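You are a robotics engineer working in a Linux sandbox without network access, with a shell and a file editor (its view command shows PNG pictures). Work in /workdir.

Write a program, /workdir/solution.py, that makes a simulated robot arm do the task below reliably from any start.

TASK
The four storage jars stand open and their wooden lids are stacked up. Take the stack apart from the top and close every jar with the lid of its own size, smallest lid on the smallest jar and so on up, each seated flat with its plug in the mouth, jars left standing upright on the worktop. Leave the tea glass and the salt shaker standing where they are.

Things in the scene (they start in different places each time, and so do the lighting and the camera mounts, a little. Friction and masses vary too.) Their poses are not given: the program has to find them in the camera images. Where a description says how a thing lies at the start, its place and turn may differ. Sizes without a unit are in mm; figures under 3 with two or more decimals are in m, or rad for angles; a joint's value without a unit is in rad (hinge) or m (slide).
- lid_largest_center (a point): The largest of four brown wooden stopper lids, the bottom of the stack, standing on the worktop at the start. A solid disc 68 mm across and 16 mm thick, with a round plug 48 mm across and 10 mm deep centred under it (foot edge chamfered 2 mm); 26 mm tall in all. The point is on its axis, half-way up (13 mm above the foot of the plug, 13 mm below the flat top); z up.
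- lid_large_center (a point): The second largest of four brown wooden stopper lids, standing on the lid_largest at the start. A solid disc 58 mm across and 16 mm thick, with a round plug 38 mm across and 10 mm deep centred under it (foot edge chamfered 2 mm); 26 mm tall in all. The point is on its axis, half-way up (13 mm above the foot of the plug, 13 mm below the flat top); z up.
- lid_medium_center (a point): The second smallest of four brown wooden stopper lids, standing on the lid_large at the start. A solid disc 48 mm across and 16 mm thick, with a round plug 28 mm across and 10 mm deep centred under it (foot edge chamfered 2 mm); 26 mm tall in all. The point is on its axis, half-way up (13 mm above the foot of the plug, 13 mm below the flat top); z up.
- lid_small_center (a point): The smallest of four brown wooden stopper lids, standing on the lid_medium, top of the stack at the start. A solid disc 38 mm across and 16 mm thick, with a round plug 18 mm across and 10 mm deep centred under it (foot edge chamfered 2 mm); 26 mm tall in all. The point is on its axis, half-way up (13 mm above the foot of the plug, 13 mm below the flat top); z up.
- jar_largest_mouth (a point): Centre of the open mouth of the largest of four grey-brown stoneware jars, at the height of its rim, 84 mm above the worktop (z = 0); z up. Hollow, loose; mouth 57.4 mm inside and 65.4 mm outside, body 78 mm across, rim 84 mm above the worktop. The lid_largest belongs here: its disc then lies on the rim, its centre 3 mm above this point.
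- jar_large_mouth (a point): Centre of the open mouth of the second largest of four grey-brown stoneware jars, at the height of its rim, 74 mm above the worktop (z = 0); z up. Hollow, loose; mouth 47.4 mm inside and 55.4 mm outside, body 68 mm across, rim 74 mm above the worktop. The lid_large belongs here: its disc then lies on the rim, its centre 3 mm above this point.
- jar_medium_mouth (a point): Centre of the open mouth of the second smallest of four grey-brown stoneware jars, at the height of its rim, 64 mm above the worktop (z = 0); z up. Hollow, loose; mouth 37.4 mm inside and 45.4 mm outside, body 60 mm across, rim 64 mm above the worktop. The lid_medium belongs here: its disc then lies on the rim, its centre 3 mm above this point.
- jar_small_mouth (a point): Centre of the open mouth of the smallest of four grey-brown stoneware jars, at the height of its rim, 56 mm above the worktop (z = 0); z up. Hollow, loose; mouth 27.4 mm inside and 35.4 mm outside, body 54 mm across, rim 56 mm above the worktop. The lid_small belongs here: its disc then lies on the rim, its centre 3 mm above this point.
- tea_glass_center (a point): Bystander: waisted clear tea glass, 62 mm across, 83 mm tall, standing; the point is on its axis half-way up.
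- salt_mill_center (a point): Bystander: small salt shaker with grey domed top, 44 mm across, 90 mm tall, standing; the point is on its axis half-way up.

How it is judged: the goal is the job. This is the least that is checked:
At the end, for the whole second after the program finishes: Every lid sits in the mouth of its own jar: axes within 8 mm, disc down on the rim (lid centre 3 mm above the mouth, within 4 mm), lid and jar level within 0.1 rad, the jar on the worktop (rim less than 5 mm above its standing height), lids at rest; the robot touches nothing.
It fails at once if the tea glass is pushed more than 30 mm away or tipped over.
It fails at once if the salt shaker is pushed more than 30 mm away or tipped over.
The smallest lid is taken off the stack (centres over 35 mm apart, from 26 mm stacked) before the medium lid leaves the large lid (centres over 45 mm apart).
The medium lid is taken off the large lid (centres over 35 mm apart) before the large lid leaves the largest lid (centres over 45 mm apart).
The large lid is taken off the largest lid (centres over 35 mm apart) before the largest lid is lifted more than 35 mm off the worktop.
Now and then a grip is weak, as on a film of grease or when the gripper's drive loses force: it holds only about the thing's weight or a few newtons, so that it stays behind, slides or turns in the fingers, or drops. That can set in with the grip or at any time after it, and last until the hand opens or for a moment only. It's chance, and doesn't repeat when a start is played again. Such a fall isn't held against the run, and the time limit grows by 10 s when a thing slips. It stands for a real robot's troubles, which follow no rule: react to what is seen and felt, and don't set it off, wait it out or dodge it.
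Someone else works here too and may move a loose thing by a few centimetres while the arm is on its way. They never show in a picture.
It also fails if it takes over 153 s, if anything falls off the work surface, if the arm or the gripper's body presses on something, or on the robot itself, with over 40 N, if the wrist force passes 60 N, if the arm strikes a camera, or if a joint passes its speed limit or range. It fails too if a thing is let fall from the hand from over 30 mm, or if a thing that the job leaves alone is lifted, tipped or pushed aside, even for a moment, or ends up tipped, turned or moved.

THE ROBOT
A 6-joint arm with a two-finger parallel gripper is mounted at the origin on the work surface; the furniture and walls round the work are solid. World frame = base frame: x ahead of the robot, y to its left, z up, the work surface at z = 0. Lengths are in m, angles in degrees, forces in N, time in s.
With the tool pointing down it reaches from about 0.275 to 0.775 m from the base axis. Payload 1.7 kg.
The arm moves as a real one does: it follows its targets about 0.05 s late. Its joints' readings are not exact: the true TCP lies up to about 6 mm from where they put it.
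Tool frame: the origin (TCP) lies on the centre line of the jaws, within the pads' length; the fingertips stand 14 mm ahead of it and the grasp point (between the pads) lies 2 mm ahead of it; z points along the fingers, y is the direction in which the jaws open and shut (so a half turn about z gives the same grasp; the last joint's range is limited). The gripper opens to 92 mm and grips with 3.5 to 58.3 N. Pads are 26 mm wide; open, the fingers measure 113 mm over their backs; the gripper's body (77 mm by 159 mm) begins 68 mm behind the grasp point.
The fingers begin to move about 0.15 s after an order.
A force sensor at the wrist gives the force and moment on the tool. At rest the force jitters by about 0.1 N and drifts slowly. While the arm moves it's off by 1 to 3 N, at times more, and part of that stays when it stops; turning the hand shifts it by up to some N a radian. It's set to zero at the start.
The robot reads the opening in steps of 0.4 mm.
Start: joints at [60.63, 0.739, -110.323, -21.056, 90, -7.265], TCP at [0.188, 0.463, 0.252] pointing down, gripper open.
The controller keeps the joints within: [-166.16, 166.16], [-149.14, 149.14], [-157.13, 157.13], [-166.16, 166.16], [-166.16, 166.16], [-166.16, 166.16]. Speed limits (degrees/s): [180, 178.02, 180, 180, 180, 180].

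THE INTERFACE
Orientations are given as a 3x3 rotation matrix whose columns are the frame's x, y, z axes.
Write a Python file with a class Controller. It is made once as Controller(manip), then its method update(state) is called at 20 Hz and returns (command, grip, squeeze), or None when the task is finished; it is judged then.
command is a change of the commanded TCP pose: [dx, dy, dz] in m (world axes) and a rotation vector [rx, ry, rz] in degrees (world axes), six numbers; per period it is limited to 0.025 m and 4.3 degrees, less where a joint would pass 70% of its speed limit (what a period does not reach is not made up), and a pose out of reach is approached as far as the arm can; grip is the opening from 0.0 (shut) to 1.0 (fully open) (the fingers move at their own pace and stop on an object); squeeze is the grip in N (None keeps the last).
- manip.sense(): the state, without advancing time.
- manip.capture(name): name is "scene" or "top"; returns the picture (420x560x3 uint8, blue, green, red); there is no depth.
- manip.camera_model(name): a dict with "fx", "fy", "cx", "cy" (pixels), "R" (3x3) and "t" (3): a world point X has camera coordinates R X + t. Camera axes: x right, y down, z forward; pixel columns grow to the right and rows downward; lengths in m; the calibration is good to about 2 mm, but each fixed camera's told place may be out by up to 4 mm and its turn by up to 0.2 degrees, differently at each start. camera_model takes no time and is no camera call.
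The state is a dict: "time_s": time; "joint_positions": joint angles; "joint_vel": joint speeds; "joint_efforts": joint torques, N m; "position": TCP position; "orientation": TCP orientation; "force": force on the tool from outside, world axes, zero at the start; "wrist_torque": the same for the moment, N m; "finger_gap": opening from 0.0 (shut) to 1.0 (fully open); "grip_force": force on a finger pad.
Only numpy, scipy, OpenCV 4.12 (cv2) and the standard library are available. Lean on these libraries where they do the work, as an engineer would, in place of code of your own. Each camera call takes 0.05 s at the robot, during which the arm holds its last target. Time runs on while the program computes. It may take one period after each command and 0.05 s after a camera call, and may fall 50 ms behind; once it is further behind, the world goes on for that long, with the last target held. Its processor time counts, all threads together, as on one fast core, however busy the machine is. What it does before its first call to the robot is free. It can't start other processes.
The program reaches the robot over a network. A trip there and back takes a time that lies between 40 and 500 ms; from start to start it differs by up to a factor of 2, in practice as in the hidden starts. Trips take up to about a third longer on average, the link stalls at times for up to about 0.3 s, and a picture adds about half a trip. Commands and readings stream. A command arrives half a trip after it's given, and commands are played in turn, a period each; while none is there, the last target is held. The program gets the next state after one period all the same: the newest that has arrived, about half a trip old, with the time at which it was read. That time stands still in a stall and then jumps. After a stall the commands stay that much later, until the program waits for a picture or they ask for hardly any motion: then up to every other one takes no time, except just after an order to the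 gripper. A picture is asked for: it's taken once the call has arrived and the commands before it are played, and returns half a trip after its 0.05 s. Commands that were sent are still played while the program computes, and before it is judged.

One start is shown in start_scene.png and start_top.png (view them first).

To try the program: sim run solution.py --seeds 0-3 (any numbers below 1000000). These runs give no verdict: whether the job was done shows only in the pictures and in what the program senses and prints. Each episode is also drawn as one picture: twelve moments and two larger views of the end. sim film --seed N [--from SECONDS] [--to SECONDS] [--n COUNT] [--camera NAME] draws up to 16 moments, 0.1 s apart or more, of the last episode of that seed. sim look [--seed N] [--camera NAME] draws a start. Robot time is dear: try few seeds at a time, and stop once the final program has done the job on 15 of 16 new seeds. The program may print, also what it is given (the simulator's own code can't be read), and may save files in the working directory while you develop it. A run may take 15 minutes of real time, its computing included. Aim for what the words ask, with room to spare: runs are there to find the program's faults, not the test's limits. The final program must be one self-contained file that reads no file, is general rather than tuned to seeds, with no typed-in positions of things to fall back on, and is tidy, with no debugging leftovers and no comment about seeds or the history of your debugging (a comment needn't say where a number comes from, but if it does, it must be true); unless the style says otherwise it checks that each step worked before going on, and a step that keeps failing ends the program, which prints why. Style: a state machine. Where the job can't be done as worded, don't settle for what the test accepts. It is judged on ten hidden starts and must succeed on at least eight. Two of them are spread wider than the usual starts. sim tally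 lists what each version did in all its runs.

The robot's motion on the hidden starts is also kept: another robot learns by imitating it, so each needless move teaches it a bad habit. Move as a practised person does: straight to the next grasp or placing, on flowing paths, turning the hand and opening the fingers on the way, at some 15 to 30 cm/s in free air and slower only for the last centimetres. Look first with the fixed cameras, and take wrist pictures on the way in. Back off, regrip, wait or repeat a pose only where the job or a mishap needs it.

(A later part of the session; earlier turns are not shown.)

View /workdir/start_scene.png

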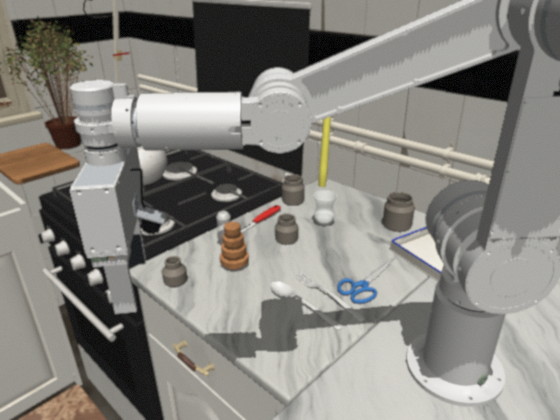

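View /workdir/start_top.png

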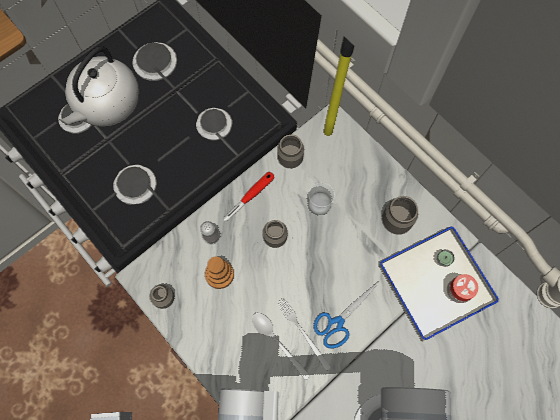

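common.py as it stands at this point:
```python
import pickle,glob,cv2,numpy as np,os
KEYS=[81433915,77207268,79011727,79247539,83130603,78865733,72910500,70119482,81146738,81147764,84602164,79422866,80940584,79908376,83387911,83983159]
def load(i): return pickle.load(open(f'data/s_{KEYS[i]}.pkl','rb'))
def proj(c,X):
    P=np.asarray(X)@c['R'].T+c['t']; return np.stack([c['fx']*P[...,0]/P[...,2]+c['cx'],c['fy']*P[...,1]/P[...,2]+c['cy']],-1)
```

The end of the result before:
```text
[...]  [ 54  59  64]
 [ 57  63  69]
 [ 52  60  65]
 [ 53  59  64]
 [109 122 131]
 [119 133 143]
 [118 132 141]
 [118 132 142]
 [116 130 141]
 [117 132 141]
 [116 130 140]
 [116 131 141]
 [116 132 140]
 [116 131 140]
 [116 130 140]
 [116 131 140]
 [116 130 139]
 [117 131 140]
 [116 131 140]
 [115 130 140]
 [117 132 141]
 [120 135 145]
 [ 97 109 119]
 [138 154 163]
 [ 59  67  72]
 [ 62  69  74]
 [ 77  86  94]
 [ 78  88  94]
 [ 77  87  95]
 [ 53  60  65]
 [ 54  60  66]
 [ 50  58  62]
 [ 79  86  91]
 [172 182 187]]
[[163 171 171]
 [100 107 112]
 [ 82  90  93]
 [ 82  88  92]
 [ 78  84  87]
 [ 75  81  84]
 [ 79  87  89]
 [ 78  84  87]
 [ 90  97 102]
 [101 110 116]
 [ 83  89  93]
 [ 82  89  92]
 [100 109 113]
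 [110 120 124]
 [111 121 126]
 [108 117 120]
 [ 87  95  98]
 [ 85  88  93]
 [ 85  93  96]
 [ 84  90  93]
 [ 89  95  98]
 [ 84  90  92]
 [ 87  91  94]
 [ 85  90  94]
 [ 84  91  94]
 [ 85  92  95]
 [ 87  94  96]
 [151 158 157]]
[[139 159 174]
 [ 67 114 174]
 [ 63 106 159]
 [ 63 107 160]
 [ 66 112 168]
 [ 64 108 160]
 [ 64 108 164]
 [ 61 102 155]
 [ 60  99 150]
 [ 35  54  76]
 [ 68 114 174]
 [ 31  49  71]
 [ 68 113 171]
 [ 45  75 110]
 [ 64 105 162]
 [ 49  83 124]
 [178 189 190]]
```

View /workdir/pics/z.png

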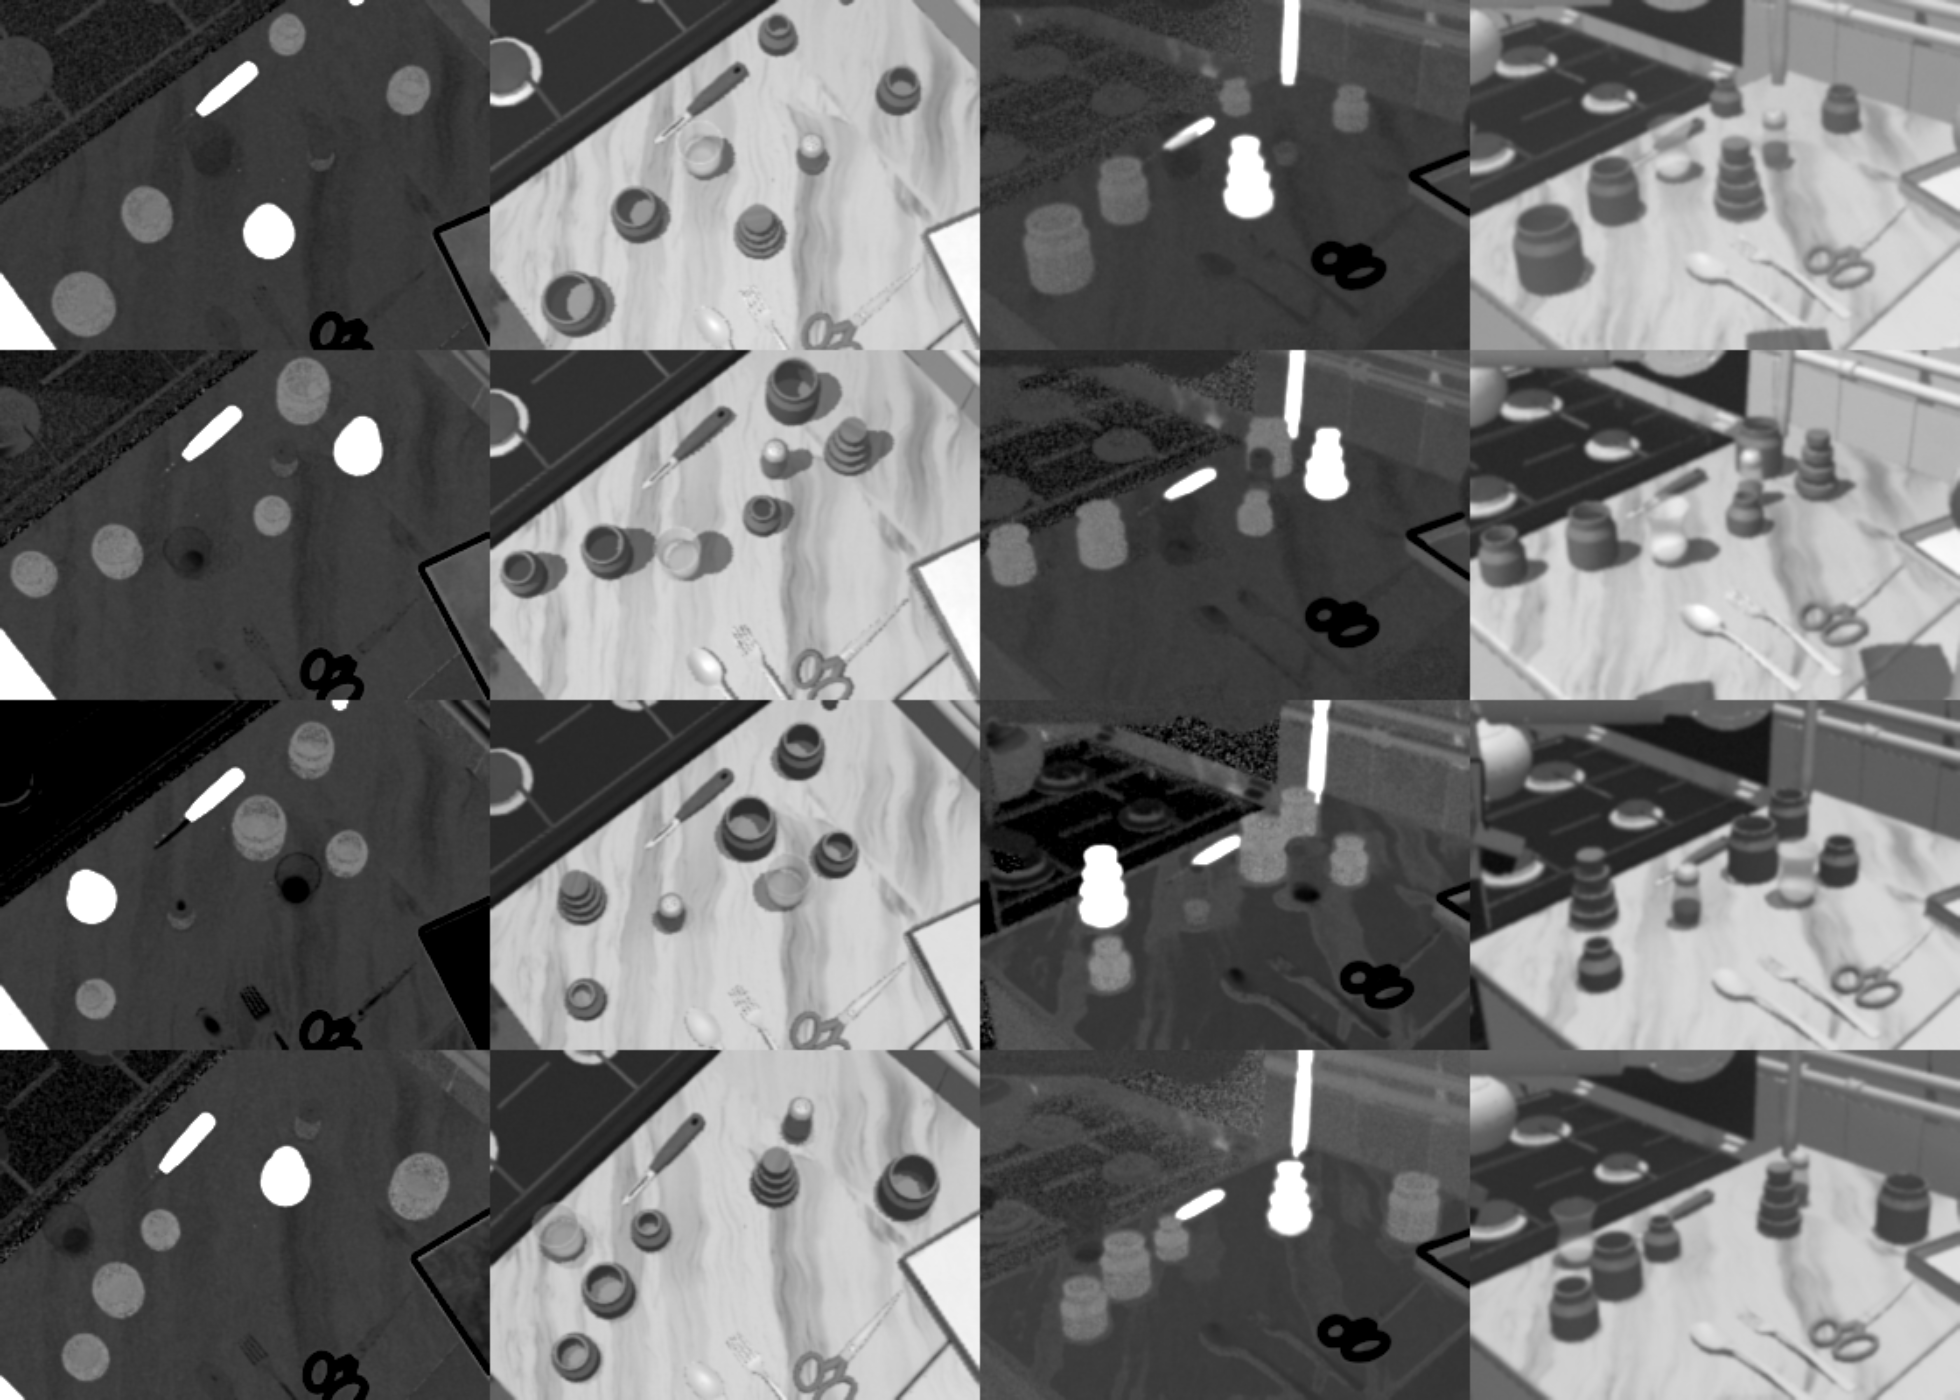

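```bash
cd /workdir; cat > vis0.py <<'E'
from common import *
from scipy import ndimage as ni
JARS=[(.0137,.0177,.027,.056),(.0187,.0227,.030,.064),(.0237,.0277,.034,.074),(.0287,.0327,.039,.084)]
def back(c,uv,z):
    o=-c['R'].T@c['t']; d=c['R'].T@np.array([(uv[0]-c['cx'])/c['fx'],(uv[1]-c['cy'])/c['fy'],1]); return o+d*(z-o[2])/d[2]
def feat(im,c):
    g=np.stack(np.meshgrid(np.linspace(.35,.6,20),np.linspace(-.25,.25,30),[0]),-1).reshape(-1,3)
    uv=proj(c,g).round().astype(int); s=im[uv[:,1],uv[:,0]].astype(float); l=s.sum(1); w=np.median(s[l>=np.median(l)],0)
    q=cv2.GaussianBlur((im/w).astype(np.float32),(0,0),.6)+.02
    return np.log(q[...,2]/q[...,0]),q.mean(2),q
def rect(im,c,z,res=.002):
    xs=np.arange(.8,.25,-res); ys=np.arange(.42,-.42,-res); X,Y=np.meshgrid(xs,ys,indexing='ij')
    uv=proj(c,np.stack([X,Y,0*X+z],-1)).astype(np.float32); return cv2.remap(im,uv[...,0],uv[...,1],cv2.INTER_LINEAR),X,Y
if __name__=='__main__':
  tiles=[[] for _ in range(4)]; pts=[]
  for i in range(16):
    d=load(i); c=d['top_cam']; ch,l,q=feat(d['top'],c)
    m=cv2.morphologyEx(((ch>.05)&(ch<.2)&(l>.15)).astype(np.uint8),cv2.MORPH_OPEN,cv2.getStructuringElement(2,(7,7)))
    n,lab,st,ce=cv2.connectedComponentsWithStats(m)
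    js=[(st[k,4],back(c,ce[k],.033)) for k in range(1,n) if 250<st[k,4]<1400]
    js=sorted([j for j in js if .3<j[1][0]<.76 and abs(j[1][1])<.36],key=lambda j:j[0])
    print(i,[(int(a),p[:2].round(3).tolist()) for a,p in js])
    if len(js)!=4: continue
    s=d['scene_cam']; o=-s['R'].T@s['t']
    for k,(a,p) in enumerate(js):
        v=p-o; v[2]=0; v/=np.linalg.norm(v); u=np.array([v[1],-v[0],0])
        U,Z=np.meshgrid(np.arange(-.05,.05,.0004),np.arange(.11,-.03,-.0004))
        uv=proj(s,np.array([p[0],p[1],0])+U[...,None]*u+Z[...,None]*[0,0,1]).astype(np.float32)
        t=cv2.remap(d['scene'],uv[...,0],uv[...,1],cv2.INTER_CUBIC)
        for z in range(0,101,20): cv2.line(t,(0,int((110-z)/.4)),(25,int((110-z)/.4)),(0,0,255))
        tiles[k].append(t)
  cv2.imwrite('pics/z.png',np.vstack([np.hstack(t[:7]) for t in tiles]))
  cv2.imwrite('pics/z2.png',np.vstack([np.hstack([cv2.resize(load(i)['top'][110:330,140:430],None,fx=1.7,fy=1.7) for i in range(r*4,r*4+4)]) for r in range(4)]))
E
python3 vis0.py
```

View /workdir/pics/z.png

View /workdir/pics/z2.png

```text
0 [(323, [0.316, -0.256]), (387, [0.677, -0.099]), (552, [0.532, -0.221]), (730, [0.51, 0.182]), (1041, [0.43, 0.302])]
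1 [(396, [0.5, -0.133]), (524, [0.548, -0.053]), (762, [0.455, 0.295]), (990, [0.465, -0.234])]
2 [(254, [0.755, -0.341]), (387, [0.488, -0.012]), (546, [0.552, 0.318]), (705, [0.532, 0.203]), (955, [0.638, -0.133])]
3 [(415, [0.464, 0.192]), (519, [0.538, 0.115]), (718, [0.443, -0.19]), (993, [0.55, 0.272])]
4 [(409, [0.411, -0.078]), (555, [0.581, 0.243]), (767, [0.481, 0.302]), (989, [0.585, -0.223])]
5 [(397, [0.629, -0.141]), (401, [0.469, -0.12]), (401, [0.426, 0.275]), (747, [0.554, -0.022])]
6 [(387, [0.503, 0.269]), (393, [0.626, -0.155]), (432, [0.414, 0.202]), (635, [0.481, 0.126])]
7 [(326, [0.75, -0.353]), (409, [0.543, 0.107]), (571, [0.443, 0.275]), (737, [0.5, 0.196]), (999, [0.415, -0.226])]
8 [(412, [0.489, 0.282]), (518, [0.465, 0.142]), (665, [0.423, -0.186]), (788, [0.443, 0.031])]
9 [(426, [0.426, 0.292]), (542, [0.51, 0.321]), (689, [0.653, -0.129]), (1011, [0.413, -0.298])]
10 [(374, [0.462, 0.105]), (530, [0.396, -0.267]), (689, [0.428, 0.265]), (929, [0.606, 0.187])]
11 [(333, [0.313, -0.257]), (428, [0.476, 0.26]), (558, [0.432, 0.165]), (777, [0.584, 0.275]), (996, [0.541, -0.098])]
12 [(387, [0.526, -0.282]), (555, [0.525, 0.347]), (725, [0.447, 0.279]), (953, [0.505, -0.16])]
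13 [(432, [0.487, 0.303]), (577, [0.36, 0.297]), (617, [0.475, -0.084]), (683, [0.586, -0.201])]
14 [(421, [0.524, 0.157]), (539, [0.527, -0.251]), (724, [0.517, -0.022]), (1057, [0.557, 0.297])]
15 [(257, [0.475, -0.276]), (277, [0.464, -0.019]), (318, [0.361, 0.235]), (389, [0.51, 0.326])]
```

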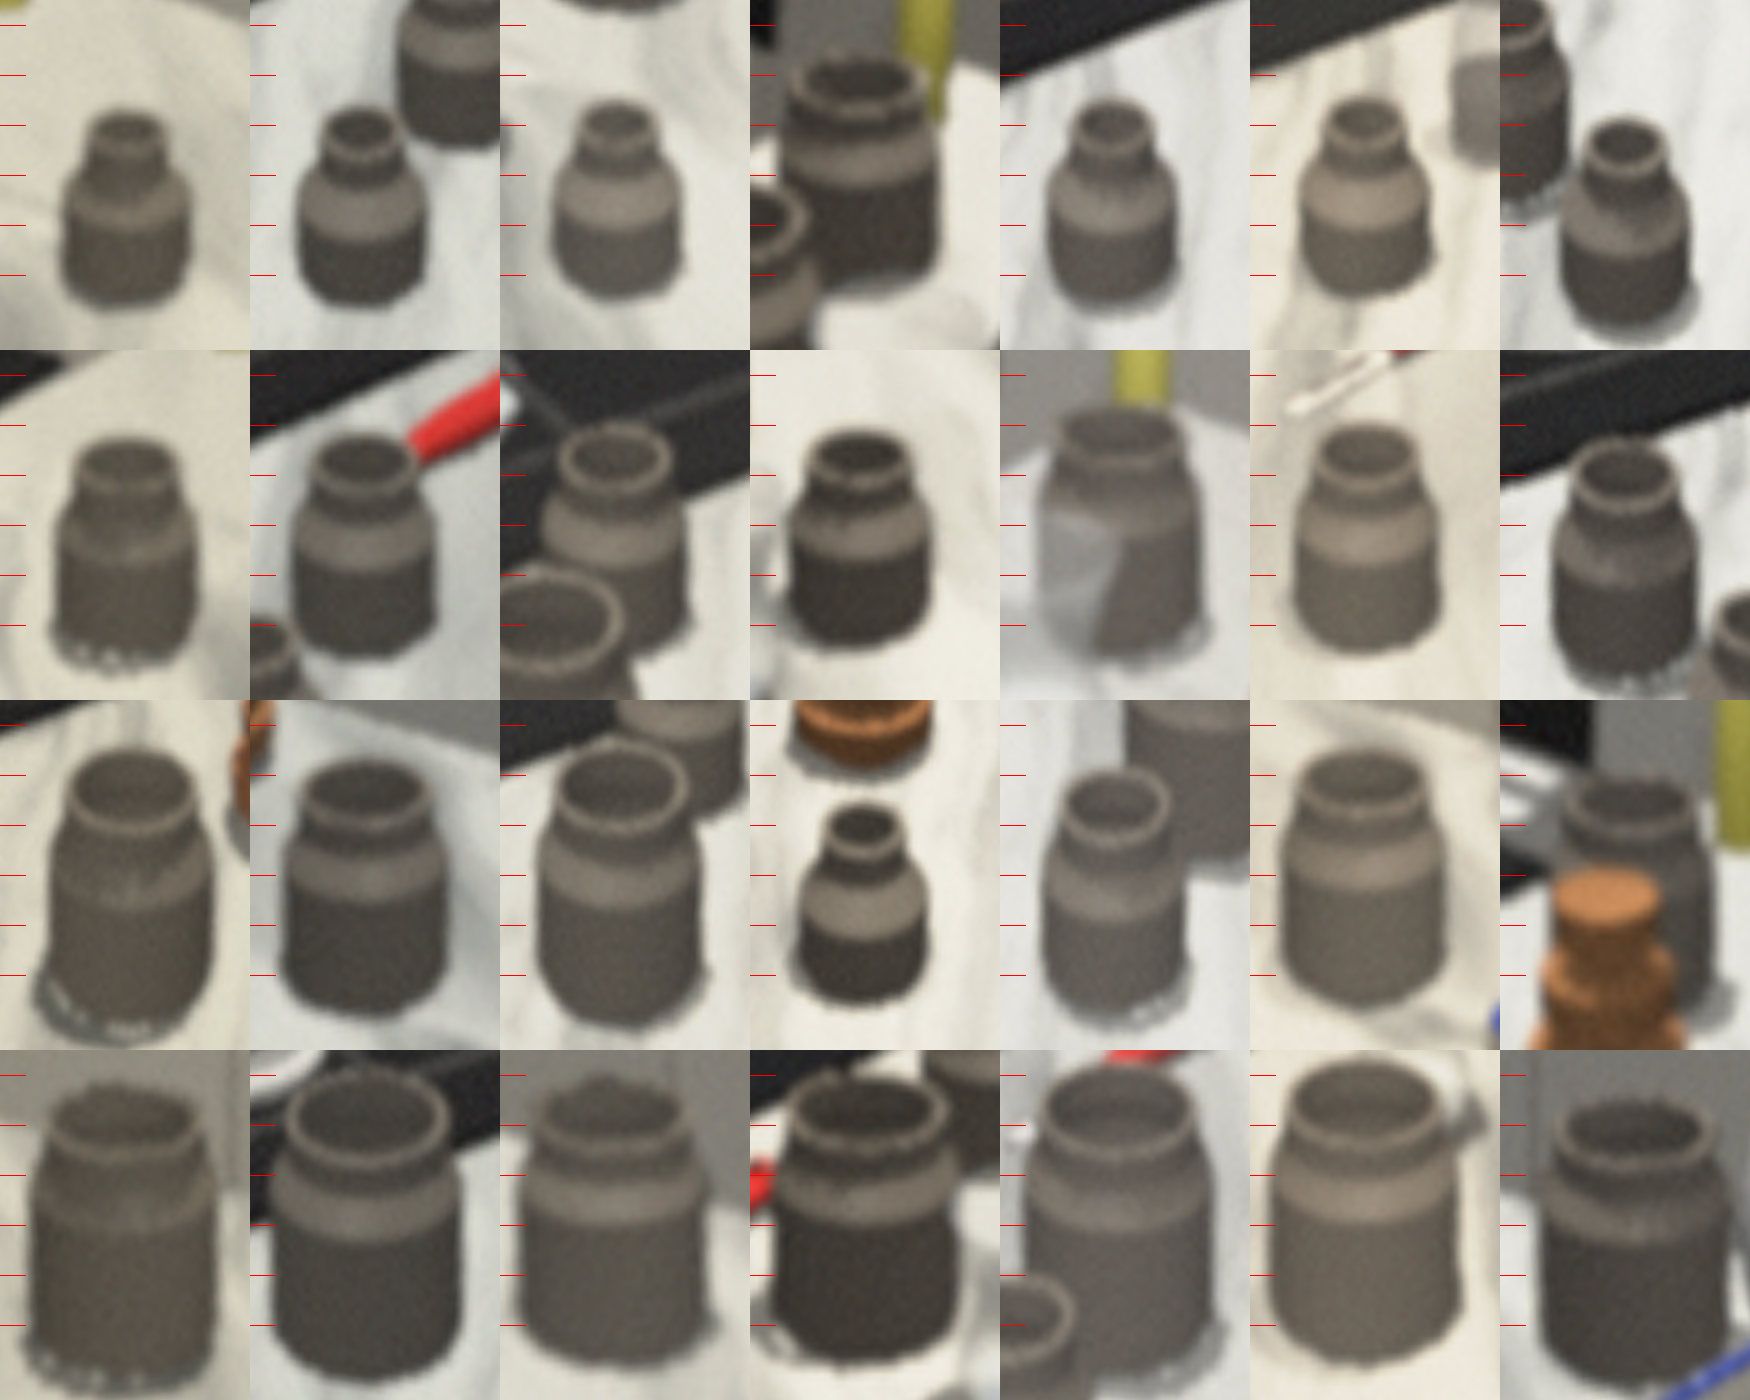

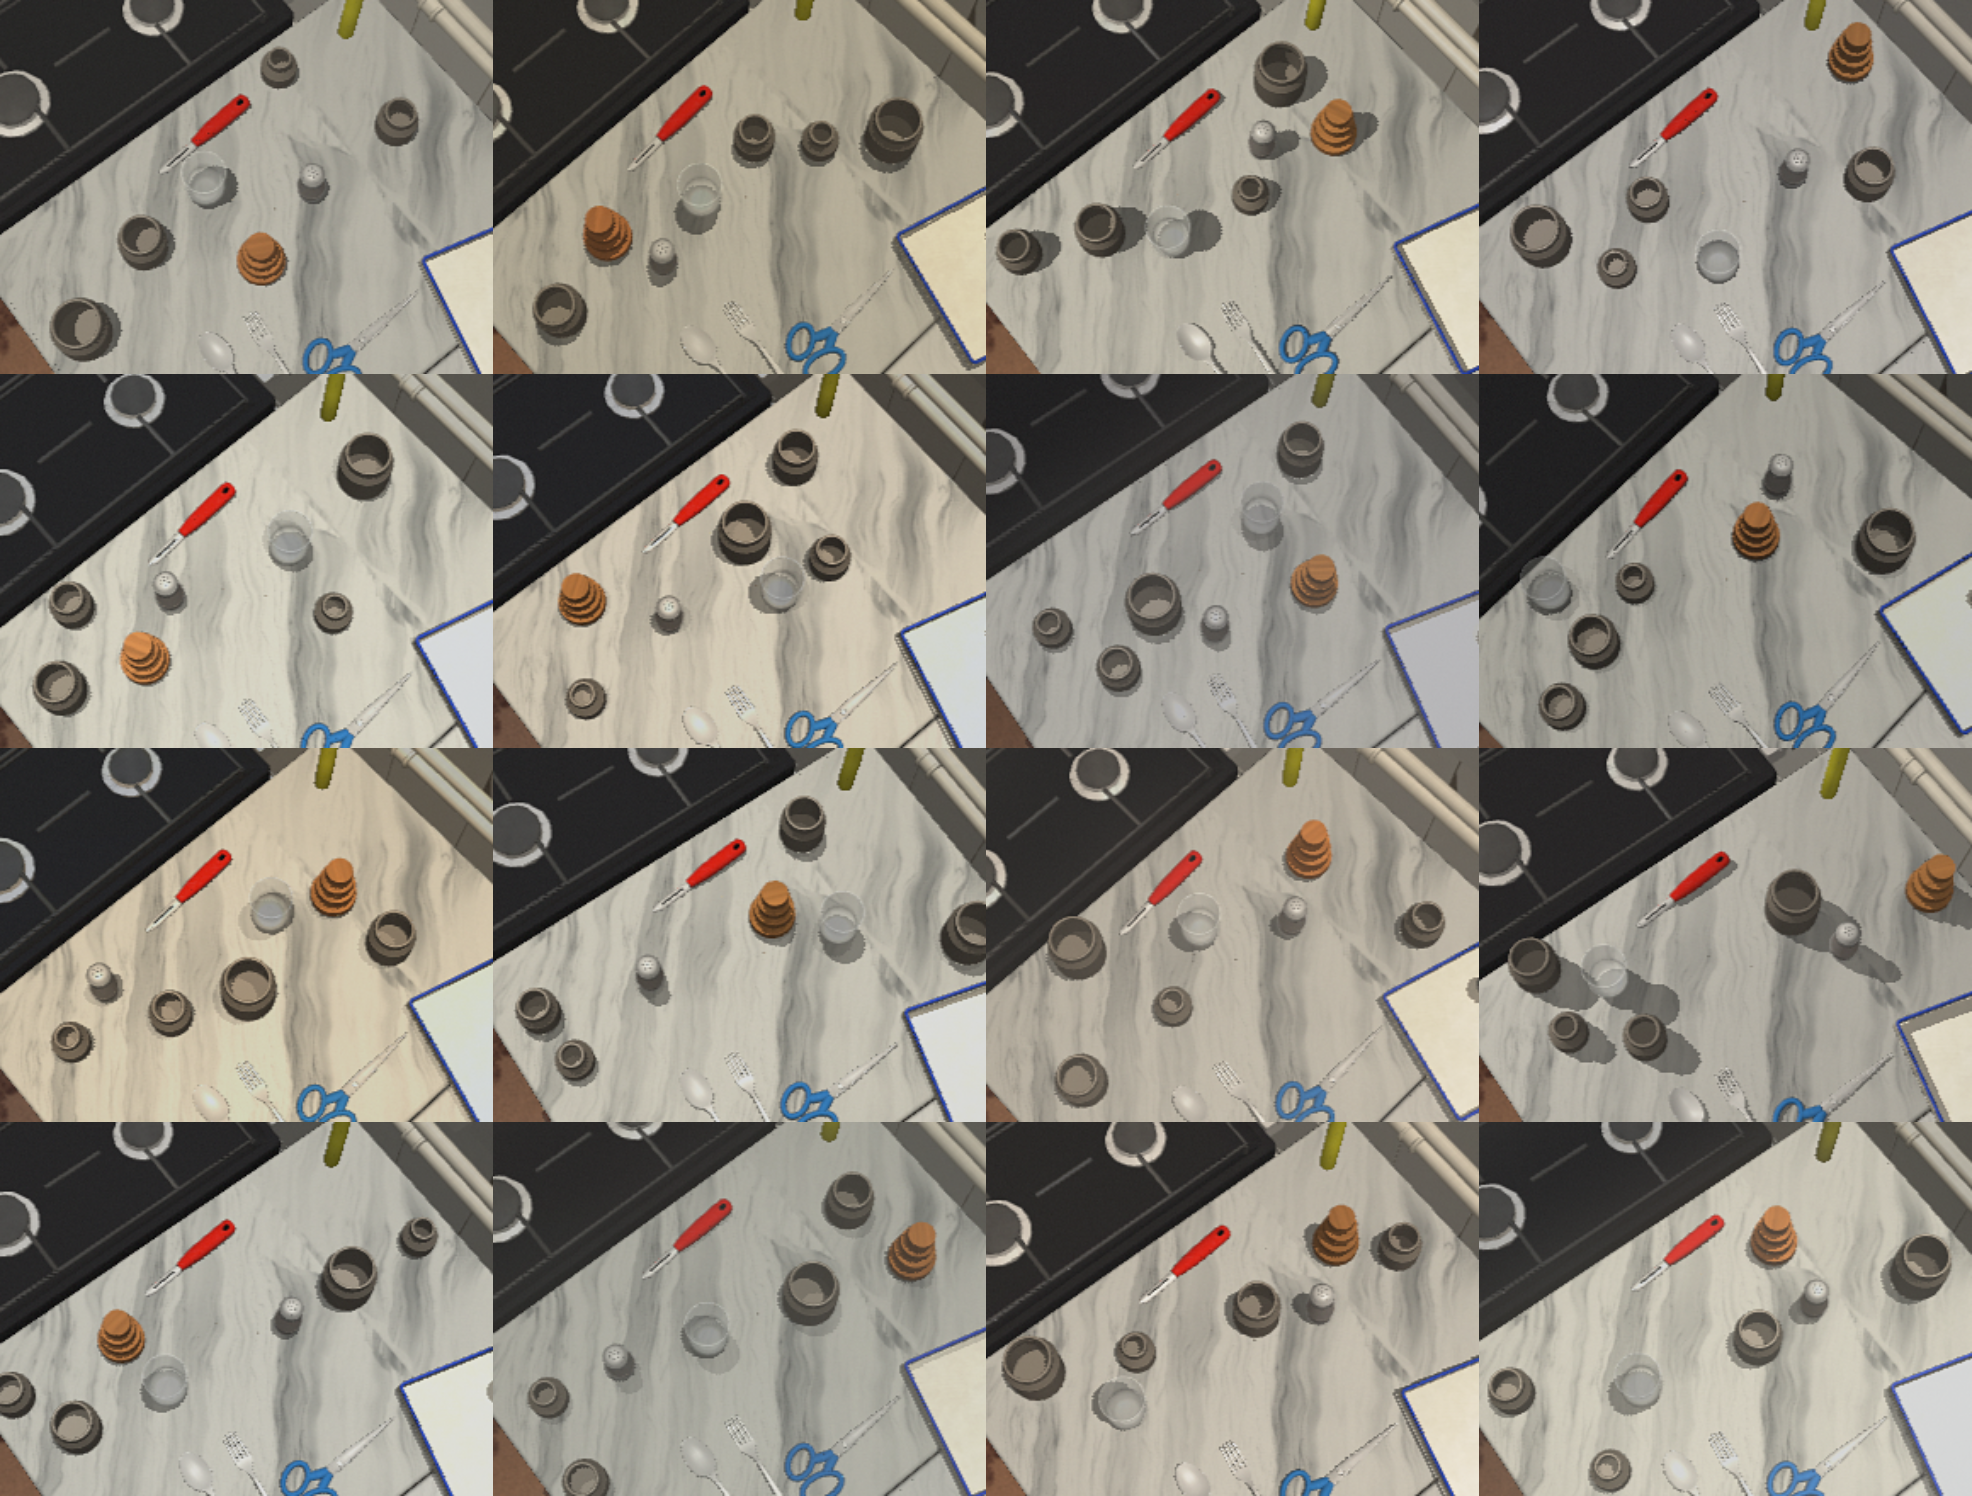

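```bash
cd /workdir; cat > vision.py <<'E'
import itertools
from dataclasses import dataclass

import cv2
import numpy as np
from scipy.spatial.transform import Rotation

cv2.setNumThreads(1)

UP = np.array([0.0, 0.0, 1.0])
NAMES = ("small", "medium", "large", "largest")
LID_R = (0.019, 0.024, 0.029, 0.034)
PLUG_R = (0.009, 0.014, 0.019, 0.024)
LID_H = 0.026
MOUTH_R = (0.0137, 0.0187, 0.0237, 0.0287)
JAR_R = (0.027, 0.030, 0.034, 0.039)
JAR_H = (0.056, 0.064, 0.074, 0.084)
REGION = ((0.30, 0.76), (-0.38, 0.40))


def jar_shape(k):
    body, neck, mouth, h = JAR_R[k], MOUTH_R[k] + 0.004, MOUTH_R[k], JAR_H[k]
    return [(body, -h, body, -0.026, 0.38), (body, -0.026, neck, -0.012, 0.55),
            (neck, -0.012, neck, 0, 0.38), (neck, 0, neck, 0, 0.66), (mouth, 0, mouth, 0, 0.36)]


def lid_shape(k):
    disc, plug = LID_R[k], PLUG_R[k]
    return [(plug - 0.001, -0.013, plug, -0.003, 0.4), (disc, -0.003, disc, 0.013, 0.4),
            (disc, 0.013, disc, 0.013, 0.7)]

SHAKER = [(0.021, 0, 0.020, 0.034, 0.45), (0.020, 0.034, 0.017, 0.066, 0.6), (0.018, 0.070, 0.015, 0.086, 1.0)]
GLASS = [(0.031, 0.083, 0.031, 0.083, 1.3), (0.0285, 0.083, 0.0285, 0.083, 1.0)]

CIRCLE = np.exp(2j * np.pi * np.arange(32) / 32)


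@dataclass
class Solid:
    shape: list
    at: np.ndarray
    axis: np.ndarray = None

    def hulls(self):
        axis = UP if self.axis is None else self.axis
        u = np.cross(axis, [1.0, 0, 0] if abs(axis[0]) < 0.9 else [0, 1.0, 0])
        u /= np.linalg.norm(u)
        ring = np.outer(CIRCLE.real, u) + np.outer(CIRCLE.imag, np.cross(axis, u))
        return [(self.at + np.vstack([r0 * ring + z0 * axis, r1 * ring + z1 * axis]), grey)
                for r0, z0, r1, z1, grey in self.shape]


class Camera:
    def __init__(self, model):
        self.R, self.t = np.array(model["R"]), np.array(model["t"])
        self.f = np.array([model["fx"], model["fy"]])
        self.c = np.array([model["cx"], model["cy"]])
        self.origin = -self.R.T @ self.t

    def project(self, points):
        p = points @ self.R.T + self.t
        return self.f * p[..., :2] / p[..., 2:] + self.c

    def on_plane(self, pixel, z):
        ray = self.R.T @ np.append((pixel - self.c) / self.f, 1.0)
        return self.origin + ray * (z - self.origin[2]) / ray[2]

    def paint(self, hulls, corner, size, ground, scale=3):
        canvas = np.full((size[1] * scale, size[0] * scale), ground, np.float32)
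        for points, value in hulls:
            px = (self.project(points) - corner + 0.5) * scale - 0.5
            cv2.fillConvexPoly(canvas, cv2.convexHull(np.round(px * 16).astype(np.int32)), value, shift=4)
        return cv2.resize(canvas, tuple(size), interpolation=cv2.INTER_AREA)


def gradient(image, knee):
    g = np.dstack([cv2.Scharr(image, -1, 1, 0), cv2.Scharr(image, -1, 0, 1)]) / 32
    return g / np.sqrt(g[..., :1] ** 2 + g[..., 1:] ** 2 + knee ** 2)


@dataclass
class Sighting:
    pixel: np.ndarray
    cov: np.ndarray
    quality: float
    visible: float


class Picture:
    def __init__(self, image, camera, blur):
        self.camera, self.blur = camera, blur
        grid = np.stack(np.meshgrid(np.linspace(0.35, 0.6, 20), np.linspace(-0.25, 0.25, 30), [0.0]), -1)
        u, v = camera.project(grid.reshape(-1, 3)).round().astype(int).T
        samples = image[v, u].astype(np.float32)
        white = np.median(samples[samples.sum(1) >= np.median(samples.sum(1))], axis=0)
        colour = cv2.GaussianBlur(image.astype(np.float32), (0, 0), 0.6) / white + 0.02
        b, g, r = cv2.split(colour)
        self.grey = (b + g + r) / 3
        self.red, self.yellow = np.log(r / g), np.log(g / b)
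        self.wood = (np.clip(np.minimum(self.red / 0.25, self.yellow / 0.3), 0, 1)
                     * np.clip(3 - 5 * (self.red - self.yellow), 0, 1))
        self.edges = {"grey": gradient(np.sqrt(self.grey), 0.025), "wood": gradient(self.wood, 0.2)}

    def scores(self, hulls, channel, reach, hidden=()):
        px = self.camera.project(np.vstack([h[0] for h in hulls]))
        corner = np.floor(px.min(0)).astype(int) - 4
        size = np.ceil(px.max(0)).astype(int) + 5 - corner
        if channel == "grey":
            drawn, knee = np.sqrt(cv2.GaussianBlur(self.camera.paint(hulls, corner, size, 1.0), (0, 0), self.blur)), 0.05
        else:
            drawn, knee = cv2.GaussianBlur(self.camera.paint([(h[0], 1.0) for h in hulls], corner, size, 0.0), (0, 0), self.blur), 0.4
        template = gradient(drawn, knee)
        whole = (template ** 2).sum()
        if hidden:
            free = self.camera.paint([(h[0], 0.0) for h in hidden], corner, size, 1.0, scale=1)
            template *= cv2.erode(free, np.ones((3, 3)))[..., None]
        window = cv2.warpAffine(self.edges[channel], np.float32([[1, 0, reach - corner[0]], [0, 1, reach - corner[1]]]),
                                tuple(size + 2 * reach), flags=cv2.INTER_NEAREST)
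        shown = (template ** 2).sum() + 1e-6
        return cv2.matchTemplate(window, template, cv2.TM_CCORR) / shown, template, window, shown / whole

    def find(self, solids, channel, reach, hidden=()):
        hulls = [h for s in solids for h in s.hulls()]
        score, template, window, visible = self.scores(hulls, channel, reach, hidden)
        v, u = np.add(np.unravel_index(score[1:-1, 1:-1].argmax(), score[1:-1, 1:-1].shape), 1)
        dv, du = np.gradient(score[v - 1:v + 2, u - 1:u + 2])
        slope = np.array([du[1, 1], dv[1, 1]])
        cross = (du[2, 1] - du[0, 1]) / 2
        curve = np.array([[2 * (du[1, 2] - du[1, 1]), cross], [cross, 2 * (dv[2, 1] - dv[1, 1])]])
        shift = np.array([u, v]) - reach + np.clip(np.linalg.solve(1e-4 * np.eye(2) - curve, slope), -1, 1)
        under = window[v:v + template.shape[0], u:u + template.shape[1]]
        support = np.maximum((template * under).sum(2), 0).reshape(-1, 1)
        normals = template.reshape(-1, 2) / (np.linalg.norm(template, axis=2).reshape(-1, 1) + 1e-6)
        cov = 3.0 * np.linalg.inv(normals.T @ (support * normals) + 0.01 * np.eye(2))
        return Sighting(self.camera.project(solids[0].at) + shift, cov, float(score[v, u]), float(visible))

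    def candidates(self, build, z, channel, count):
        found = []
        for x, y in itertools.product(np.linspace(*REGION[0], 7)[1::2], np.linspace(*REGION[1], 11)[1::2]):
            solids = build(np.array([x, y, z]))
            score = self.scores([h for s in solids for h in s.hulls()], channel, 48)[0]
            peaks = np.argwhere((score == cv2.dilate(score, np.ones((15, 15)))) & (score > 0.5 * score.max()))
            found += [(score[v, u], self.camera.project(solids[0].at) + (u - 48, v - 48)) for v, u in peaks]
        places = []
        for _, pixel in sorted(found, key=lambda f: -f[0]):
            p = self.camera.on_plane(pixel, z)
            if (all(lo < c < hi for c, (lo, hi) in zip(p, REGION))
                    and all(np.linalg.norm(p - q) > 0.025 for q in places)):
                places.append(p)
                if len(places) == count:
                    break
        seen = [self.find(build(p), channel, 4) for p in places]
        return [(s.quality, self.camera.on_plane(s.pixel, z)) for s in seen]
E
cat > t1.py <<'E'
from common import *
from vision import *
import time
out=[]
def stack(p): return [Solid(lid_shape(k),p+UP*.026*(3-k)) for k in (3,2,1,0)]
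res={}
for i in range(16):
    d=load(i); t0=time.process_time()
    top=Picture(d['top'],Camera(d['top_cam']),.7); sc=Picture(d['scene'],Camera(d['scene_cam']),1.1)
    t1=time.process_time()
    C=[top.candidates(lambda p:[Solid(jar_shape(k),p)],JAR_H[k],'grey',6) for k in range(4)]
    S=top.candidates(stack,.013,'wood',3)
    t2=time.process_time()
    print(i,round(t1-t0,3),round(t2-t1,3))
    J=[]
    for k in range(4):
        c=sorted(C[k],key=lambda a:-a[0]); p=c[0][1]; J.append(p)
        s=sc.find([Solid(jar_shape(k),p)],'grey',8)
        print('  ',k,[round(a[0],2) for a in c[:4]],p.round(3),'scene',(s.pixel-sc.camera.project(p)).round(1),round(s.quality,2),np.sqrt(np.diag(s.cov)).round(2))
    p=S[0][1]; s=sc.find(stack(p),'wood',8); print('   st',[round(a[0],2) for a in S],p.round(3),(s.pixel-sc.camera.project(p)).round(1),round(s.quality,2))
    st=stack(p)
    for P in (top,sc):
      print('     ',[ (lambda s:((s.pixel-P.camera.project(l.at)).round(1).tolist()))(P.find([l],'wood',6,[h for o in st if o is not l for h in o.hulls()])) for l in st])
    res[i]=(J,p)
pickle.dump(res,open('data/res.pkl','wb'))
E
python3 t1.py
```

```text
0 0.045 0.296
   0 [1.04, 0.78, 0.53, 0.5] [ 0.683 -0.103  0.056] scene [2.1 1.7] 0.77 [0.18 0.16]
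   1 [0.98, 0.59, 0.59, 0.58] [ 0.535 -0.224  0.064] scene [2.  1.6] 1.05 [0.14 0.14]
   2 [0.95, 0.61, 0.5, 0.47] [0.511 0.181 0.074] scene [2.6 1.8] 1.04 [0.11 0.12]
   3 [0.91, 0.49, 0.35, 0.34] [0.43  0.301 0.084] scene [2.6 1.5] 1.09 [0.1 0.1]
   st [1.18, 0.37, 0.27] [0.425 0.04  0.013] [2.  1.7] 0.98
      [[0.3, -0.7], [-0.3, 3.5], [-0.5, 3.2], [-1.3, 2.6]]
      [[2.5, 0.2], [2.3, 6.0], [2.0, 4.0], [1.3, 2.9]]
1 0.037 0.289
   0 [1.13, 0.79, 0.56, 0.52] [ 0.504 -0.136  0.056] scene [0.1 0.2] 1.13 [0.14 0.14]
   1 [1.09, 0.68, 0.61, 0.53] [ 0.55  -0.054  0.064] scene [0.2 0.3] 1.11 [0.13 0.13]
   2 [0.91, 0.69, 0.61, 0.57] [0.456 0.296 0.074] scene [ 1.2 -0.3] 1.03 [0.11 0.11]
   3 [0.96, 0.51, 0.46, 0.36] [ 0.464 -0.232  0.084] scene [-0.3  0.6] 1.01 [0.12 0.12]
   st [1.26, 0.32, 0.19] [0.522 0.193 0.013] [ 0.8 -1. ] 1.27
      [[-0.2, -0.1], [1.9, 3.8], [1.7, 3.4], [0.8, 1.0]]
      [[0.9, -1.7], [0.3, 4.0], [0.0, 4.0], [0.7, -0.7]]
2 0.029 0.279
   0 [1.03, 0.75, 0.62, 0.49] [ 0.493 -0.014  0.056] scene [0.1 2.7] 0.9 [0.16 0.15]
   1 [1.01, 0.7, 0.61, 0.52] [0.554 0.319 0.064] scene [0.1 3. ] 0.51 [0.15 0.14]
   2 [1.03, 0.7, 0.59, 0.48] [0.533 0.203 0.074] scene [0.2 3.2] 0.77 [0.12 0.13]
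   3 [1.04, 0.49, 0.46, 0.4] [ 0.637 -0.132  0.084] scene [-0.3  2.6] 0.63 [0.14 0.14]
   st [1.19, 0.3, 0.21] [ 0.527 -0.166  0.013] [-0.5  2.6] 1.23
      [[0.3, -0.6], [-1.1, 4.6], [-1.3, 4.0], [-0.7, 1.4]]
      [[0.1, 1.7], [-1.1, 6.0], [-1.7, 6.0], [-0.6, 3.6]]
3 0.023 0.24
   0 [0.91, 0.66, 0.57, 0.54] [0.468 0.192 0.056] scene [-1.9  0. ] 1.11 [0.13 0.13]
   1 [0.92, 0.64, 0.61, 0.59] [0.541 0.114 0.064] scene [-1.4 -0.1] 1.04 [0.13 0.13]
   2 [0.93, 0.72, 0.54, 0.47] [ 0.444 -0.19   0.074] scene [-1.5 -0.3] 1.16 [0.12 0.12]
   3 [0.91, 0.42, 0.37, 0.37] [0.549 0.272 0.084] scene [-2.2 -0. ] 0.7 [0.12 0.11]
   st [1.22, 0.33, 0.26] [ 0.621 -0.249  0.013] [-1.3 -0.7] 1.27
      [[0.3, -0.6], [-1.5, 6.0], [-1.7, 4.8], [-0.3, 1.0]]
      [[-1.2, -1.6], [-3.0, 6.0], [-2.2, 6.0], [-1.3, 0.1]]
4 0.025 0.236
   0 [1.02, 0.74, 0.52, 0.5] [ 0.414 -0.081  0.056] scene [-1.4 -1.1] 1.11 [0.14 0.14]
   1 [0.92, 0.67, 0.57, 0.56] [0.584 0.242 0.064] scene [-1.7 -0. ] 0.28 [0.18 0.16]
   2 [0.99, 0.71, 0.69, 0.59] [0.482 0.302 0.074] scene [-0.9 -0.4] 0.9 [0.11 0.12]
   3 [1.06, 0.46, 0.39, 0.37] [ 0.583 -0.221  0.084] scene [-1.7 -0.9] 1.05 [0.12 0.12]
   st [1.22, 0.36, 0.17] [0.47  0.183 0.013] [-1. -1.] 1.18
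      [[-0.1, -0.5], [1.5, 3.5], [1.4, 3.1], [0.8, 2.1]]
      [[-1.2, -2.2], [-0.5, 0.4], [-0.9, 0.5], [-1.4, 0.1]]
5 0.024 0.266
   0 [0.87, 0.76, 0.59, 0.42] [0.43  0.276 0.056] scene [-1.5 -0.5] 1.14 [0.12 0.12]
   1 [1.05, 0.81, 0.64, 0.58] [ 0.474 -0.122  0.064] scene [-1.5 -0.9] 1.16 [0.13 0.12]
   2 [1.09, 0.65, 0.63, 0.55] [ 0.635 -0.143  0.074] scene [-1.6 -0.8] 0.77 [0.15 0.14]
   3 [1.01, 0.6, 0.41, 0.36] [ 0.556 -0.024  0.084] scene [-2.2 -0.5] 0.74 [0.13 0.12]
   st [1.03, 0.22, 0.18] [0.562 0.229 0.013] [-1.2 -1.2] 1.27
      [[-0.5, -0.8], [2.3, 4.1], [2.6, 4.2], [2.0, 2.4]]
      [[-2.0, -2.0], [-1.4, 4.0], [-0.6, 1.6], [-0.7, -0.6]]
6 0.021 0.283
   0 [1.12, 0.56, 0.55, 0.49] [0.507 0.27  0.056] scene [-1.1 -0.5] 1.19 [0.13 0.13]
   1 [0.96, 0.71, 0.67, 0.58] [0.419 0.202 0.064] scene [-1.4 -0.3] 0.98 [0.12 0.12]
   2 [1.05, 0.66, 0.49, 0.46] [ 0.629 -0.158  0.074] scene [-1.   0.1] 0.99 [0.13 0.14]
   3 [0.9, 0.58, 0.4, 0.38] [0.484 0.125 0.084] scene [-1.1 -0.3] 0.95 [0.11 0.11]
   st [1.11, 0.24, 0.19] [ 0.434 -0.101  0.013] [-1.  -0.6] 1.13
      [[0.1, -0.9], [-1.5, 4.1], [-1.4, 4.1], [-0.3, 2.3]]
      [[-1.4, -1.8], [-1.2, 4.0], [-0.9, 4.0], [-0.5, 0.6]]
7 0.022 0.252
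   0 [1.08, 0.58, 0.55, 0.53] [0.548 0.106 0.056] scene [1.5 1.7] 1.07 [0.14 0.14]
   1 [0.96, 0.63, 0.61, 0.61] [0.445 0.275 0.064] scene [0.9 2.1] 1.05 [0.12 0.11]
   2 [0.97, 0.69, 0.62, 0.5] [0.5   0.196 0.074] scene [1.2 1.9] 1.03 [0.12 0.11]
   3 [1.07, 0.45, 0.44, 0.4] [ 0.414 -0.225  0.084] scene [0.9 1.7] 1.0 [0.11 0.12]
   st [1.21, 0.36, 0.25] [ 0.52  -0.077  0.013] [1.2 1.5] 1.13
      [[0.1, -0.6], [-0.5, 4.5], [-0.7, 4.4], [-0.6, 1.4]]
      [[1.2, 0.2], [1.3, 2.7], [1.3, 2.6], [1.2, 2.2]]
8 0.028 0.276
   0 [1.0, 0.59, 0.57, 0.57] [0.494 0.283 0.056] scene [-1.2 -1.5] 1.14 [0.13 0.13]
   1 [0.97, 0.69, 0.67, 0.65] [0.468 0.141 0.064] scene [-1.2 -1.4] 1.12 [0.12 0.12]
   2 [0.98, 0.69, 0.55, 0.47] [ 0.426 -0.187  0.074] scene [-1.4 -1.4] 1.11 [0.12 0.12]
   3 [0.96, 0.46, 0.45, 0.41] [0.448 0.029 0.084] scene [-1.5 -1.4] 1.05 [0.11 0.11]
   st [1.24, 0.27, 0.19] [ 0.527 -0.15   0.013] [-1.2 -1.7] 1.09
      [[-0.1, -0.4], [-1.4, 5.2], [-1.0, 4.6], [0.4, 1.1]]
      [[-1.5, -2.8], [-1.9, 4.0], [-0.3, 4.0], [-0.7, -0.8]]
9 0.024 0.255
   0 [1.1, 0.73, 0.66, 0.57] [0.429 0.293 0.056] scene [1.7 2.2] 1.13 [0.13 0.12]
   1 [1.07, 0.82, 0.7, 0.61] [0.513 0.321 0.064] scene [0.9 2.3] 0.92 [0.12 0.12]
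   2 [1.11, 0.76, 0.68, 0.57] [ 0.652 -0.129  0.074] scene [0.4 2.3] 0.77 [0.14 0.16]
   3 [1.04, 0.6, 0.58, 0.35] [ 0.411 -0.295  0.084] scene [1.5 1.6] 0.92 [0.13 0.12]
   st [1.23, 0.29, 0.22] [ 0.539 -0.039  0.013] [1.6 0.7] 1.3
      [[-0.1, -0.2], [-0.6, 4.6], [-0.5, 4.4], [-0.4, 0.8]]
      [[1.3, 0.4], [1.5, 1.5], [2.1, 4.1], [1.6, 0.8]]
10 0.025 0.254
   0 [0.89, 0.77, 0.55, 0.51] [0.465 0.104 0.056] scene [ 0.1 -0.3] 0.99 [0.14 0.15]
   1 [1.03, 0.63, 0.6, 0.44] [ 0.398 -0.269  0.064] scene [ 0.1 -0. ] 1.0 [0.14 0.14]
   2 [0.85, 0.63, 0.56, 0.55] [0.43  0.264 0.074] scene [ 0.1 -0.2] 0.97 [0.11 0.11]
   3 [0.62, 0.44, 0.4, 0.4] [0.603 0.187 0.084] scene [-1.6 -0.6] 0.22 [0.17 0.14]
   st [1.22, 0.28, 0.19] [ 0.573 -0.181  0.013] [ 0.1 -0.3] 0.9
      [[-0.2, -0.6], [-0.9, 6.0], [-0.6, 5.7], [0.0, 0.9]]
      [[-0.4, -1.2], [0.0, 0.6], [-1.0, 6.0], [0.4, 0.2]]
11 0.027 0.269
   0 [0.95, 0.74, 0.57, 0.44] [0.48  0.261 0.056] scene [0.3 0.1] 0.75 [0.16 0.14]
   1 [0.97, 0.69, 0.51, 0.44] [0.435 0.165 0.064] scene [-0.3  0.2] 0.85 [0.14 0.13]
   2 [0.72, 0.69, 0.53, 0.44] [0.584 0.274 0.074] scene [-0.8  0.7] 0.3 [0.17 0.14]
   3 [1.06, 0.44, 0.42, 0.34] [ 0.54  -0.097  0.084] scene [-0.7  0.4] 0.97 [0.12 0.12]
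   st [1.19, 0.3, 0.23] [ 0.494 -0.294  0.013] [-1.2  0.1] 1.24
      [[0.5, -0.5], [-2.3, 4.2], [-2.7, 4.4], [-0.5, 0.9]]
      [[-0.7, -0.7], [-2.5, 6.0], [-3.0, 6.0], [-1.3, 1.0]]
12 0.024 0.243
   0 [1.13, 0.66, 0.48, 0.47] [ 0.529 -0.287  0.056] scene [ 0.7 -0.6] 0.9 [0.17 0.16]
   1 [0.95, 0.75, 0.64, 0.53] [0.528 0.348 0.064] scene [1.8 0.2] 0.83 [0.13 0.12]
   2 [0.88, 0.61, 0.6, 0.51] [0.449 0.28  0.074] scene [ 1.4 -0.3] 1.19 [0.1 0.1]
   3 [1.02, 0.48, 0.39, 0.34] [ 0.504 -0.158  0.084] scene [ 0.8 -0.3] 1.12 [0.11 0.11]
   st [1.12, 0.34, 0.17] [0.547 0.178 0.013] [ 1.5 -1.4] 1.23
      [[-0.3, -0.7], [1.5, 4.2], [1.6, 4.0], [1.7, 1.8]]
      [[1.0, -2.2], [2.2, 4.0], [1.0, -0.0], [2.3, -0.9]]
13 0.024 0.247
   0 [0.99, 0.53, 0.53, 0.51] [0.491 0.304 0.056] scene [0.6 0.5] 1.17 [0.12 0.12]
   1 [0.79, 0.71, 0.6, 0.59] [0.362 0.298 0.064] scene [1.4 0.7] 1.16 [0.11 0.11]
   2 [1.05, 0.59, 0.53, 0.48] [ 0.585 -0.198  0.074] scene [1.1 0.2] 0.84 [0.14 0.15]
   3 [0.96, 0.54, 0.42, 0.36] [ 0.479 -0.087  0.084] scene [0.8 0.4] 1.0 [0.11 0.11]
   st [1.19, 0.23, 0.24] [ 0.476 -0.248  0.013] [ 0.9 -0.1] 1.33
      [[0.4, -0.5], [-2.4, 5.1], [-2.6, 4.8], [-0.8, 0.9]]
      [[1.3, -0.5], [0.9, 4.0], [0.5, 4.0], [0.8, 0.2]]
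14 0.025 0.251
   0 [0.97, 0.8, 0.58, 0.53] [0.529 0.157 0.056] scene [ 0.5 -0.7] 0.89 [0.15 0.15]
   1 [0.96, 0.64, 0.63, 0.55] [ 0.529 -0.253  0.064] scene [ 0.  -0.2] 0.92 [0.15 0.15]
   2 [0.94, 0.69, 0.57, 0.5] [ 0.519 -0.022  0.074] scene [-0.  -0.5] 1.03 [0.12 0.12]
   3 [0.81, 0.53, 0.45, 0.45] [0.556 0.296 0.084] scene [-0.1 -0.8] 0.61 [0.13 0.12]
   st [1.24, 0.33, 0.3] [ 0.574 -0.172  0.013] [ 0.3 -0.1] 0.87
      [[0.1, -0.3], [-1.7, 5.9], [-1.4, 5.7], [-0.2, 0.5]]
      [[0.0, -1.1], [-0.5, 4.0], [0.2, 4.0], [0.1, 0.3]]
15 0.023 0.288
   0 [0.87, 0.63, 0.55, 0.53] [0.365 0.236 0.056] scene [2.6 0.4] 1.11 [0.12 0.12]
   1 [0.9, 0.66, 0.58, 0.52] [0.516 0.327 0.064] scene [3.  0.5] 0.85 [0.12 0.13]
   2 [0.9, 0.65, 0.59, 0.46] [ 0.463 -0.017  0.074] scene [2.2 1.1] 1.0 [0.12 0.12]
   3 [0.95, 0.48, 0.44, 0.42] [ 0.475 -0.27   0.084] scene [1.9 1.3] 1.04 [0.12 0.12]
   st [1.09, 0.19, 0.23] [ 0.593 -0.094  0.013] [2.2 0.7] 1.01
      [[0.3, -1.1], [-0.2, 6.0], [-1.0, 5.2], [-0.3, 1.3]]
      [[3.1, -4.1], [2.0, 4.0], [2.0, 4.0], [2.2, 0.9]]
```

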